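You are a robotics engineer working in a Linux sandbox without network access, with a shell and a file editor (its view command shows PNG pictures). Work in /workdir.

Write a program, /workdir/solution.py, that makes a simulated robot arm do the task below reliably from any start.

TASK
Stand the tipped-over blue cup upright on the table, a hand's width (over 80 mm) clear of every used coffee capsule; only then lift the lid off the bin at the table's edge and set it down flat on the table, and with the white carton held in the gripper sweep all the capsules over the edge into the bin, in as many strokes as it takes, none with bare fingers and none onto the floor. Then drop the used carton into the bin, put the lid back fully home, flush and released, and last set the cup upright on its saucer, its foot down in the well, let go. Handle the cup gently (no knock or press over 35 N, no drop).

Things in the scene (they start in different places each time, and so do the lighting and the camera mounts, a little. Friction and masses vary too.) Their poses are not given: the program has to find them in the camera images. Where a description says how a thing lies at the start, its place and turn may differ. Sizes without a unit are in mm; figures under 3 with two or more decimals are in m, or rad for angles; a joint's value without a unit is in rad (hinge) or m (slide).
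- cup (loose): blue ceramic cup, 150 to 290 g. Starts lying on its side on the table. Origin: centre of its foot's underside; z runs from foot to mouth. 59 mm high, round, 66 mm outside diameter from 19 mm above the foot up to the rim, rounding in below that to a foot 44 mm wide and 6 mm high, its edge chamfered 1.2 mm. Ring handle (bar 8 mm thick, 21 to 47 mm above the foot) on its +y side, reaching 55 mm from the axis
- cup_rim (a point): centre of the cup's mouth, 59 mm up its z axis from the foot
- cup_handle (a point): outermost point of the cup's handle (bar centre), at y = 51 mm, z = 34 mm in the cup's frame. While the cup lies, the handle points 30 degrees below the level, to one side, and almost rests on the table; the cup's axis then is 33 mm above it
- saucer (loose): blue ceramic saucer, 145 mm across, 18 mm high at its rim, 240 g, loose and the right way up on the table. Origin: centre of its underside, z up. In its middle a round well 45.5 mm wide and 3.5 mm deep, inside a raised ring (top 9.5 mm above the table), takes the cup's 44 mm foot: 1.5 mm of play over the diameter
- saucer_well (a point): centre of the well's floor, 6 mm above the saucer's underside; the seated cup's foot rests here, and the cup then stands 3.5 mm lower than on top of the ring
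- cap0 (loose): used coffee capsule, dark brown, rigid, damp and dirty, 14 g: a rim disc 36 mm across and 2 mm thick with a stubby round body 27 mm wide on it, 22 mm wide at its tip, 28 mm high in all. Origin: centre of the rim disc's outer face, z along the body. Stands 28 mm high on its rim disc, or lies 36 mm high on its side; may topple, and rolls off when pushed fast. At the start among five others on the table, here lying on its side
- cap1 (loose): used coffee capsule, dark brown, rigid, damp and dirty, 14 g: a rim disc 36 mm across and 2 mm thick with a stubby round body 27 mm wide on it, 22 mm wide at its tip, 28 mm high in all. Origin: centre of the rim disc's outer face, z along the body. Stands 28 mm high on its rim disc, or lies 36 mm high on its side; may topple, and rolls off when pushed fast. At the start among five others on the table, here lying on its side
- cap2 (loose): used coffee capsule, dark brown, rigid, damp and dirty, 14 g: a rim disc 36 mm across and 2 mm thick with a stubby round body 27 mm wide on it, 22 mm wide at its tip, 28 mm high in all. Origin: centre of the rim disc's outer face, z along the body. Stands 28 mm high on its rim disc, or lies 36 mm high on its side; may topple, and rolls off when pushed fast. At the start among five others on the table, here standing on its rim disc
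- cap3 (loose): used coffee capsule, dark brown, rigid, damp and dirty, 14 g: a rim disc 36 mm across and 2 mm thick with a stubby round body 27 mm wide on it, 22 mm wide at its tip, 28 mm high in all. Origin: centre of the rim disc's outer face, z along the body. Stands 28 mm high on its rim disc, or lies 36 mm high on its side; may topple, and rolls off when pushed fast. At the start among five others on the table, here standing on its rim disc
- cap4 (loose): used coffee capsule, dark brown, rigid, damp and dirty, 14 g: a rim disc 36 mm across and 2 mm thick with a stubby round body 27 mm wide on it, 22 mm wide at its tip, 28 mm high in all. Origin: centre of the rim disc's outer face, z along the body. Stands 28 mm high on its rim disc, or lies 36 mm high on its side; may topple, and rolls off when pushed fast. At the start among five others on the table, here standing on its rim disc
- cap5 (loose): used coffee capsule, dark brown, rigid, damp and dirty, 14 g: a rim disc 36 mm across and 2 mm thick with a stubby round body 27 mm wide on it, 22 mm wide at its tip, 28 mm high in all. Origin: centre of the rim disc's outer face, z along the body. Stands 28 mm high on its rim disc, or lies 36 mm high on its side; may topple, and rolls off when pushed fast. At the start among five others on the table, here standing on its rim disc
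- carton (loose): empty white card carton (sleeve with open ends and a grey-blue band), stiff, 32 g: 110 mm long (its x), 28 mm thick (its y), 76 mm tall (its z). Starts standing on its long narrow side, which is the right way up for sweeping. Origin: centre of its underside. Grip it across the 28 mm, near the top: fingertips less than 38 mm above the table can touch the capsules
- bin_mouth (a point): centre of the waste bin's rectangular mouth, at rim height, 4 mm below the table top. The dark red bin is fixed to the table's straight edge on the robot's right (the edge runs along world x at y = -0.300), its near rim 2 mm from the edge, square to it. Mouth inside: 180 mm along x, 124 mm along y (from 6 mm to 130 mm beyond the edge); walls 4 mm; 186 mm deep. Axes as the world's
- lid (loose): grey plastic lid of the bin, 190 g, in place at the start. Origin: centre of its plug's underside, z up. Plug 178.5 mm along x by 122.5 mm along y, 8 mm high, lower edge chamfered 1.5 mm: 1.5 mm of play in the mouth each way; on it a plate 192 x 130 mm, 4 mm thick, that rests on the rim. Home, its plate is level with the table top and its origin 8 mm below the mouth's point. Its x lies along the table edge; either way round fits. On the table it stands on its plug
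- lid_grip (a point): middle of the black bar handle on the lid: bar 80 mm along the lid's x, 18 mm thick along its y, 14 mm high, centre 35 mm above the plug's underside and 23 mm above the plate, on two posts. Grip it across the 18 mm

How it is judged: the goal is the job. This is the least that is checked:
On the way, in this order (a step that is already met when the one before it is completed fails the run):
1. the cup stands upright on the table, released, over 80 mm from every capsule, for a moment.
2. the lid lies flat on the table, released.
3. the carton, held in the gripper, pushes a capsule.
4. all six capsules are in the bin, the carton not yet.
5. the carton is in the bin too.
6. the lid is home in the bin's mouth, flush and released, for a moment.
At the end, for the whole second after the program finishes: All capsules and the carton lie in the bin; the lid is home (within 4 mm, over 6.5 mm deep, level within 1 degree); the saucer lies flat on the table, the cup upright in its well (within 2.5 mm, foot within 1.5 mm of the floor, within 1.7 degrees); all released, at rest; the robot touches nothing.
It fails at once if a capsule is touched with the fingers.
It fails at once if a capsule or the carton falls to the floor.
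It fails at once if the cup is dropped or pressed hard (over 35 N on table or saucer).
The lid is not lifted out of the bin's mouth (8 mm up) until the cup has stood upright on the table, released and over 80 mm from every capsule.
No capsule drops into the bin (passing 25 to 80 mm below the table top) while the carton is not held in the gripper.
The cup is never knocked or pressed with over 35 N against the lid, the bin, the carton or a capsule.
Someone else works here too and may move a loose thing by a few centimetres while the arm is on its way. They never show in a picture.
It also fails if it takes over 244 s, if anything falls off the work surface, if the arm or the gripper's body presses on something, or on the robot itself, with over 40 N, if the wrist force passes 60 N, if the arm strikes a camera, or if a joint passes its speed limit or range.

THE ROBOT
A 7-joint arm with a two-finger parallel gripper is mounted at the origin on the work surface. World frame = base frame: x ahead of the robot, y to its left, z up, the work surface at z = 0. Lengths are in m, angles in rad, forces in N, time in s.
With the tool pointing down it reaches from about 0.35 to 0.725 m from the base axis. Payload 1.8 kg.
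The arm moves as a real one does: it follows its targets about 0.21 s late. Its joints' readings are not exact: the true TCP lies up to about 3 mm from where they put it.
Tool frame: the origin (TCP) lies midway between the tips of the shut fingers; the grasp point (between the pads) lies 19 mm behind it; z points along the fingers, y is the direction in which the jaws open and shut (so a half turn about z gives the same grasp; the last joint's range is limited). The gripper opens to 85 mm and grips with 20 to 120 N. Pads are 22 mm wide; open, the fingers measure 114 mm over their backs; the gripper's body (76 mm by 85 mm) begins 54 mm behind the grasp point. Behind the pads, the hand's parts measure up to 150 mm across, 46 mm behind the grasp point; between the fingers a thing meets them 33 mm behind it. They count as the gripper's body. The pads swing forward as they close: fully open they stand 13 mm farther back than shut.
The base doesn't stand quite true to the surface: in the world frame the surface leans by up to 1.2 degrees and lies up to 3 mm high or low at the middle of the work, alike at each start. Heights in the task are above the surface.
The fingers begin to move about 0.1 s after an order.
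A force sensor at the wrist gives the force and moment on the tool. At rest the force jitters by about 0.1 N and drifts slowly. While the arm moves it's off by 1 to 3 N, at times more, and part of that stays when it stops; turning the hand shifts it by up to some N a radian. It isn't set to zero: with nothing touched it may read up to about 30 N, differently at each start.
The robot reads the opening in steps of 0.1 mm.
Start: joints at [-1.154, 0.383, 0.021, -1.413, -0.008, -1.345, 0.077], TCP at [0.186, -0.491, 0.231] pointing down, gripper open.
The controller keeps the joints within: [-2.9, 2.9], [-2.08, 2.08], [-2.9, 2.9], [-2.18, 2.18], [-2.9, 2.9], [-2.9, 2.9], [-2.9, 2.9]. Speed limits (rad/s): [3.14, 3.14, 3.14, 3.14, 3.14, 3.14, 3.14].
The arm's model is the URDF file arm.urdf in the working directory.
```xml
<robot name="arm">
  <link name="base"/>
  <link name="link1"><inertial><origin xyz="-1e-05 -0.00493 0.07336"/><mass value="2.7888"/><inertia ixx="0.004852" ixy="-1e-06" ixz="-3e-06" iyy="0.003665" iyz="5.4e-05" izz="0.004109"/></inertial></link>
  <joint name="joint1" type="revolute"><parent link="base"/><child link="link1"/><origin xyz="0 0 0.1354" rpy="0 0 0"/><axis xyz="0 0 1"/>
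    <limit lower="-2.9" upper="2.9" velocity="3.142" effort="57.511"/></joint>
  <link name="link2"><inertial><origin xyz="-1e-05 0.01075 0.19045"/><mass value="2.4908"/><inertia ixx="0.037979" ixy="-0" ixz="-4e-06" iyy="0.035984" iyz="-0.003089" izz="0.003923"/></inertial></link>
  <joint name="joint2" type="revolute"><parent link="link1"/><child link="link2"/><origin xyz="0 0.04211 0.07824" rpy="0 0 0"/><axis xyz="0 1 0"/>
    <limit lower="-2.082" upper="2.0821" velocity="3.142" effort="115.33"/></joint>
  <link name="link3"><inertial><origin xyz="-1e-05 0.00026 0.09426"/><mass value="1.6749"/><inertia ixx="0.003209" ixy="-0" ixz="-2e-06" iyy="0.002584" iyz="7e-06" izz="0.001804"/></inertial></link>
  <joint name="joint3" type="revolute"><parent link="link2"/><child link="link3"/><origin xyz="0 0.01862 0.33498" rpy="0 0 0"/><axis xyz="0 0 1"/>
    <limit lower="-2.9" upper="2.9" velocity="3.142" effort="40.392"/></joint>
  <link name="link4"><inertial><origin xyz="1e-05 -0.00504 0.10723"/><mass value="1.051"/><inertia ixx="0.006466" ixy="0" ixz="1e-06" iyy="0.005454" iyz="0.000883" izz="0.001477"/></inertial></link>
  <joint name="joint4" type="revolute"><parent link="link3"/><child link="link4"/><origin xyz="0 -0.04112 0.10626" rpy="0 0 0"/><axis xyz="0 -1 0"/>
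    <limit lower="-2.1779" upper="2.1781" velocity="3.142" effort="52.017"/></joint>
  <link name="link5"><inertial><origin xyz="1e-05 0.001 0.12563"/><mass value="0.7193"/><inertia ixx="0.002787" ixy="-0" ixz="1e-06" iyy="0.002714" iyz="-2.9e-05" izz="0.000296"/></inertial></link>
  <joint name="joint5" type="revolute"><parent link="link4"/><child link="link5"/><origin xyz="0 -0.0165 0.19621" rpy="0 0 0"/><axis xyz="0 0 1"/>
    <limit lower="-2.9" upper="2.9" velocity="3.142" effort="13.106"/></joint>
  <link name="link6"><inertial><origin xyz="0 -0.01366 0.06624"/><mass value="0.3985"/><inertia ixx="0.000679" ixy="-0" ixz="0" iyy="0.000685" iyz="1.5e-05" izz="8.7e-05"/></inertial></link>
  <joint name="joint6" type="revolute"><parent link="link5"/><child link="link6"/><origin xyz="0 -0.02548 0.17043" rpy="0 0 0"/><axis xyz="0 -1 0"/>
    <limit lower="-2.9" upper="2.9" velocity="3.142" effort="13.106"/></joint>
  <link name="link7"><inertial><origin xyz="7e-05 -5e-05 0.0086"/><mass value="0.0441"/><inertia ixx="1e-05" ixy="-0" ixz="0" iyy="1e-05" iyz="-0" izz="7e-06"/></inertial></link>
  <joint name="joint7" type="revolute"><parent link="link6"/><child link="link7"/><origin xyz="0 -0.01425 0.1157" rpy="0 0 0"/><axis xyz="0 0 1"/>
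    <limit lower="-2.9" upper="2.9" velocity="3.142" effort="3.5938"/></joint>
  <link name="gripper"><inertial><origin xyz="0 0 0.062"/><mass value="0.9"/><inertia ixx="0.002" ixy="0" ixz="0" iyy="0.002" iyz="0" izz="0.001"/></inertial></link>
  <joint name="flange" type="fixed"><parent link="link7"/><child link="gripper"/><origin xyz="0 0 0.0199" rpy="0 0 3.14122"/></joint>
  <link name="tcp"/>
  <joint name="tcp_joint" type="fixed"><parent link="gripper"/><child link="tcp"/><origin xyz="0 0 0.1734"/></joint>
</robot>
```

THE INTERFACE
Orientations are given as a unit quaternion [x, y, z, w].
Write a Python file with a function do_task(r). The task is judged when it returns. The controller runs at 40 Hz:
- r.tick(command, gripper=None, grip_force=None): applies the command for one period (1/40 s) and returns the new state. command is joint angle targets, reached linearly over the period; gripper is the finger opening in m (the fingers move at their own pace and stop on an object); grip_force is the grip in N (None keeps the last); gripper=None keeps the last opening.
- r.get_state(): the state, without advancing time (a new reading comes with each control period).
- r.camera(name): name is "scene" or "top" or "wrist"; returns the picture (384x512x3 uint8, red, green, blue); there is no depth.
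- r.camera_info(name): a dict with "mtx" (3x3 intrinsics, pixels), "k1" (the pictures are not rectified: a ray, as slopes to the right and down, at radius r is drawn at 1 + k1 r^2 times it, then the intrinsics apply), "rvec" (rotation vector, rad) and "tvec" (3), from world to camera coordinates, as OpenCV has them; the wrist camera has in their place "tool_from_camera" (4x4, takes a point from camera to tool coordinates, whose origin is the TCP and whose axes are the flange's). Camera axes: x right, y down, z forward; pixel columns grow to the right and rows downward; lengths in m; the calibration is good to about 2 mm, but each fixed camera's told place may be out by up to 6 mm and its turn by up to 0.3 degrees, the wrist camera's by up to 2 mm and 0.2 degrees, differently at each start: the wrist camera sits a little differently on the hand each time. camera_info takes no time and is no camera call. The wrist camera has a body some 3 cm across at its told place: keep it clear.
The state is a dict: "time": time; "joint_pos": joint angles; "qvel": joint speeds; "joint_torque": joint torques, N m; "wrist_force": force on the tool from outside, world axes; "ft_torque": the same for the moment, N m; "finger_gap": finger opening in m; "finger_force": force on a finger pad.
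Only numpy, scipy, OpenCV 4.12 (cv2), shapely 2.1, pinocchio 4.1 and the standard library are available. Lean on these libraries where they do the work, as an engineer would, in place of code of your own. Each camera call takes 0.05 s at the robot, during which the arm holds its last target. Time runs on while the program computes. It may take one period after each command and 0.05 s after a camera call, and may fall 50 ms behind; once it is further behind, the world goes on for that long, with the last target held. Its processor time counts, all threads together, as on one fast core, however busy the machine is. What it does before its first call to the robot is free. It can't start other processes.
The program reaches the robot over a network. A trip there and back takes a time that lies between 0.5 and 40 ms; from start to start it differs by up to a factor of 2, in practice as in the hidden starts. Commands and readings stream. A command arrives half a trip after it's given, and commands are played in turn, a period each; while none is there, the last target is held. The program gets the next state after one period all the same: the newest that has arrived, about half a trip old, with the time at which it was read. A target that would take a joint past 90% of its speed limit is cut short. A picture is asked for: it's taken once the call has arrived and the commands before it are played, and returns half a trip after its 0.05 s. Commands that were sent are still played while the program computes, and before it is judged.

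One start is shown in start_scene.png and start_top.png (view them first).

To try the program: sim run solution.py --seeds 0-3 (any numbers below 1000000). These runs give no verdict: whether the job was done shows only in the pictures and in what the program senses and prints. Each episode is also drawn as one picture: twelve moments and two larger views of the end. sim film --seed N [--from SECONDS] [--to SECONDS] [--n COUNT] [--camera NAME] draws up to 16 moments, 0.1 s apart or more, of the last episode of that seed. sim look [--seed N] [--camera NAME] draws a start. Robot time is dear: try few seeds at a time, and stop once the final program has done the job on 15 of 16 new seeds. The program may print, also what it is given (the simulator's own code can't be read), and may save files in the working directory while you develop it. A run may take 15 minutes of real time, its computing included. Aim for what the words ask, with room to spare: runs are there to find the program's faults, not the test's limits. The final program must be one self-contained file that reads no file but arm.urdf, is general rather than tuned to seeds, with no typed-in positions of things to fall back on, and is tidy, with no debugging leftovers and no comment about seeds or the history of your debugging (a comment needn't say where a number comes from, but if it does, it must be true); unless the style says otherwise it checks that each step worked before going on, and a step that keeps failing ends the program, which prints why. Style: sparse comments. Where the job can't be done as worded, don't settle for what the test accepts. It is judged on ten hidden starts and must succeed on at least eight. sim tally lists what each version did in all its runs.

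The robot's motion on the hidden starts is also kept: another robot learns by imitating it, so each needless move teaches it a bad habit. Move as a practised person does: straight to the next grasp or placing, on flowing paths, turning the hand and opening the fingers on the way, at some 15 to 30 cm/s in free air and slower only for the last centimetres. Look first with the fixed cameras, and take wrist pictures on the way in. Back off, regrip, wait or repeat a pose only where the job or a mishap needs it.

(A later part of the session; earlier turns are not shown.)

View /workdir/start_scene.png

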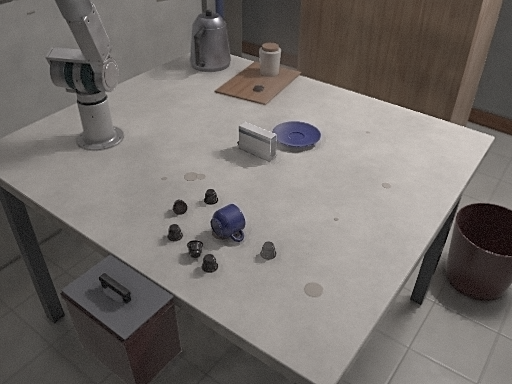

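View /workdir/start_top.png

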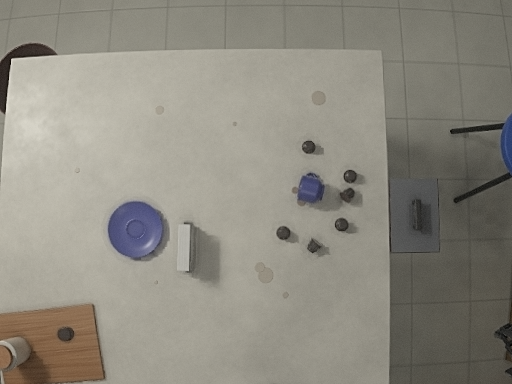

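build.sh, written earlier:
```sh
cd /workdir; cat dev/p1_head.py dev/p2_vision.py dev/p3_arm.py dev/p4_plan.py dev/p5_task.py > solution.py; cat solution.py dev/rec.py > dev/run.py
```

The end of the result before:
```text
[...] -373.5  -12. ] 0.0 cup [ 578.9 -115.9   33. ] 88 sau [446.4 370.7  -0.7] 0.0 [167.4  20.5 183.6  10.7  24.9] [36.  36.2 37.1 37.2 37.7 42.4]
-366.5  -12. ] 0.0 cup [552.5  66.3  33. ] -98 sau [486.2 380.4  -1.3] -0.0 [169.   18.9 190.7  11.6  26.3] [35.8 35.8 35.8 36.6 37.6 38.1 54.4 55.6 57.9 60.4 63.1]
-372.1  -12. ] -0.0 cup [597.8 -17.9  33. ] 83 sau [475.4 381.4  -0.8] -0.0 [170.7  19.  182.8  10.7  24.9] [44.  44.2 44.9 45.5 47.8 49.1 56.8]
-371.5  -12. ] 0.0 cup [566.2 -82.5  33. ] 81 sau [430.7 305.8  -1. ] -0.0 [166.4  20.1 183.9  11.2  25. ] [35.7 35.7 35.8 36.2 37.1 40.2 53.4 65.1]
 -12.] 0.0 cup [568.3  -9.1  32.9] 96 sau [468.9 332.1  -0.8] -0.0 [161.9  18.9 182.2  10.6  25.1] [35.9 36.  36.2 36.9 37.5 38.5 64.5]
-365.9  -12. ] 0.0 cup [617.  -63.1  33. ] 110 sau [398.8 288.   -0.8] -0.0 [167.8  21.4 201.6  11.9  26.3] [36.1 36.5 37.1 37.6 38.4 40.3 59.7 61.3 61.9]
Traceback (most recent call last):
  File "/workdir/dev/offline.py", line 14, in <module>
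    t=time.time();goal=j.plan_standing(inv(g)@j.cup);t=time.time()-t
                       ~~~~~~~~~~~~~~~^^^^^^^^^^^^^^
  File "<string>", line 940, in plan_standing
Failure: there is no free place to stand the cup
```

```bash
cd /workdir; wc -l solution.py dev/p*.py; cat > dev/dbg.py <<'E'
src=open("dev/offline.py").read().split("for k in")[0];exec(src)
j=Job(Fake(pickle.load(open(f"data/start0.pkl","rb"))));a=j.arm
ar=j.obstacles("carton","clutter");g=lying_grasp(j.cup,ar);a.plan(Way(g))
while a.path:a.advance()
np.set_printoptions(precision=2)
print(g,a.q,j.clutter.bounds);ih=inv(g)@j.cup
z=j.sweep_zone();fx=j.obstacles("saucer","carton","clutter");ls=choose_lid_spot(j.home,z,fx);print(ls)
sp=cup_spots(j.cup,j.saucer,j.capsules,z,fx+[Obstacle(footprint(ls,LID_PLATE),.01)]);print(np.array(sp))
for s in sp[:3]:
  for y in range(0,360,30):
    goal=flat(*s,0,np.radians(y))@inv(ih);print(y,goal[:3,2],round(hand_clearance(goal,fx),3),a.kinematics.travel([g,at_height(goal,.15),goal],a.q))
E
python3 dev/dbg.py
```

```text
  1167 solution.py
   130 dev/p1_head.py
   316 dev/p2_vision.py
   208 dev/p3_arm.py
   143 dev/p4_plan.py
   370 dev/p5_task.py
    13 dev/prof.py
  2347 total
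[[-0.4  -0.9  -0.19  0.54]
 [-0.66  0.43 -0.62 -0.1 ]
 [ 0.64 -0.12 -0.76  0.02]
 [ 0.    0.    0.    1.  ]] [-2.88  1.52  2.51  0.13 -2.88 -1.74  2.88] (0.0615, -0.27999999999999997, 1.1175000000000002, 0.776)
[[ 0.87  0.5   0.    0.66]
 [-0.5   0.87  0.    0.04]
 [ 0.    0.    1.    0.  ]
 [ 0.    0.    0.    1.  ]]
[[0.56 0.2 ]
 [0.54 0.23]
 [0.49 0.26]
 [0.44 0.26]
 [0.61 0.22]
 [0.58 0.25]
 [0.54 0.28]
 [0.4  0.25]
 [0.65 0.2 ]
 [0.35 0.23]
 [0.58 0.29]
 [0.64 0.25]
 [0.37 0.28]
 [0.62 0.29]
 [0.32 0.28]
 [0.59 0.34]
 [0.32 0.32]
 [0.28 0.32]
 [0.31 0.37]
 [0.27 0.37]
 [0.3  0.41]
 [0.22 0.37]
 [0.37 0.53]
 [0.4  0.56]
 [0.35 0.58]]
0 [-0.61  0.46 -0.64] 0.05 inf
30 [-0.76  0.09 -0.64] 0.071 inf
60 [-0.71 -0.3  -0.64] 0.095 inf
90 [-0.46 -0.61 -0.64] 0.075 inf
120 [-0.09 -0.76 -0.64] 0.052 inf
150 [ 0.3  -0.71 -0.64] 0.022 inf
180 [ 0.61 -0.46 -0.64] 0.016 inf
210 [ 0.76 -0.09 -0.64] 0.013 inf
240 [ 0.71  0.3  -0.64] -0.028 inf
270 [ 0.46  0.61 -0.64] 0.006 inf
300 [ 0.09  0.76 -0.64] 0.016 inf
330 [-0.3   0.71 -0.64] 0.032 inf
0 [-0.61  0.46 -0.64] 0.032 inf
30 [-0.76  0.09 -0.64] 0.049 inf
60 [-0.71 -0.3  -0.64] 0.063 inf
90 [-0.46 -0.61 -0.64] 0.057 inf
120 [-0.09 -0.76 -0.64] 0.03 inf
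150 [ 0.3  -0.71 -0.64] 0.018 inf
180 [ 0.61 -0.46 -0.64] 0.023 inf
210 [ 0.76 -0.09 -0.64] 0.009 inf
240 [ 0.71  0.3  -0.64] 0.002 inf
270 [ 0.46  0.61 -0.64] -0.021 inf
300 [ 0.09  0.76 -0.64] 0.013 inf
330 [-0.3   0.71 -0.64] 0.011 inf
0 [-0.61  0.46 -0.64] 0.017 inf
30 [-0.76  0.09 -0.64] 0.03 inf
60 [-0.71 -0.3  -0.64] 0.024 inf
90 [-0.46 -0.61 -0.64] 0.033 inf
120 [-0.09 -0.76 -0.64] 0.018 inf
150 [ 0.3  -0.71 -0.64] 0.018 inf
180 [ 0.61 -0.46 -0.64] 0.025 inf
210 [ 0.76 -0.09 -0.64] 0.026 inf
240 [ 0.71  0.3  -0.64] 0.016 inf
270 [ 0.46  0.61 -0.64] -0.023 inf
300 [ 0.09  0.76 -0.64] -0.014 inf
330 [-0.3   0.71 -0.64] 0.017 inf
```

```bash
cd /workdir; python3 - <<'E'
s=open("dev/p3_arm.py").read()
s=s.replace('''        goal = pin.SE3(BASE_FROM_TABLE @ pose)
        for _ in range(iterations):
            jacobian = pin.computeFrameJacobian(self.model, self.data, q, self.tcp, pin.LOCAL)
            error = pin.log6(self.data.oMf[self.tcp].actInv(goal)).vector
''','''        for _ in range(iterations):
            error = pin.log6(inv(self.forward(q)) @ pose).vector
            jacobian = pin.computeFrameJacobian(self.model, self.data, q, self.tcp, pin.LOCAL)
''')
open("dev/p3_arm.py","w").write(s)
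E
sh dev/build.sh; python3 dev/offline.py
```

```text
0 lean 41 clr 134 cup [565. 205.   0.] q [ 11.  50.   1. -85. -37. -71. 149.] [ -0.  56.   5. -67.  43. -83.  52.] 142 ms lid [680.  40.] -30 324
     [(-35, 2, 21), (7, 1, 11), (14, 1, 13), (21, 2, 9)]
1 lean 41 clr 30 cup [295. 310.   0.] q [ 21.  44.   0. -99. -54. -52. 140.] [ 23.  45.   3. -93.  37. -80.  33.] 172 ms lid [640. 260.] -30 476
     [(-21, 2, 24), (7, 2, 24), (-28, 2, 13)]
2 lean 41 clr 126 cup [565. 250.  -0.] q [ 13.  57.   1. -70. -33. -81. 148.] [   8.   66.    4.  -46.   36. -100.   50.] 141 ms lid [680. 100.] -30 325
     [(-7, 2, 21), (14, 3, 20), (-28, 1, 5)]
3 lean 41 clr 101 cup [610. 190.   0.] q [ 22.  50.   2. -83. -36. -74. 151.] [ -7.  46.   7. -91.  64. -50.  59.] 145 ms lid [320. 300.] 30 372
     [(-28, 2, 25), (-7, 2, 13), (7, 2, 9)]
4 lean 41 clr 121 cup [565. 280.  -0.] q [ 14.  45.  -1. -96. -50. -55. 141.] [  11.   69.    4.  -41.   36. -103.   51.] 178 ms lid [660. 120.] 0 510
     [(14, 3, 24), (-35, 2, 19), (-28, 1, 6)]
5 lean 41 clr 105 cup [580. 205.  -0.] q [ 24.  49.   2. -87. -38. -71. 150.] [ -2.  54.   5. -72.  47. -75.  55.] 165 ms lid [260. 340.] 0 310
     [(7, 3, 23), (-21, 2, 16), (-28, 1, 5)]
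6 lean 41 clr 85 cup [325. 310.   0.] q [ 21.  51.   1. -82. -41. -69. 143.] [ 24.  49.   3. -85.  33. -86.  33.] 197 ms lid [660. 200.] 0 566
     [(0, 2, 29), (14, 2, 25), (-21, 2, 13)]
7 lean 41 clr 104 cup [595. 295.   0.] q [ 16.  48.   1. -89. -42. -66. 145.] [ 10.  68.   4. -41.  40. -97.  58.] 158 ms lid [680. 120.] -30 370
     [(-35, 2, 24), (0, 2, 15), (7, 2, 9)]
8 lean 41 clr 44 cup [580. 235.   0.] q [  24.   43.    1. -101.  -52.  -55.  145.] [  10.   76.    4.  -23.   31. -118.   47.] 218 ms lid [ 480. -200.] 0 397
     [(-100, 1, 50)]
9 lean 41 clr 100 cup [550. 310.   0.] q [  18.   43.   -2. -103.  -61.  -44.  138.] [  18.   79.    4.  -17.   32. -121.   48.] 226 ms lid [660. 160.] 0 315
     [(7, 3, 41), (-28, 2, 27), (-28, 1, 7)]
```

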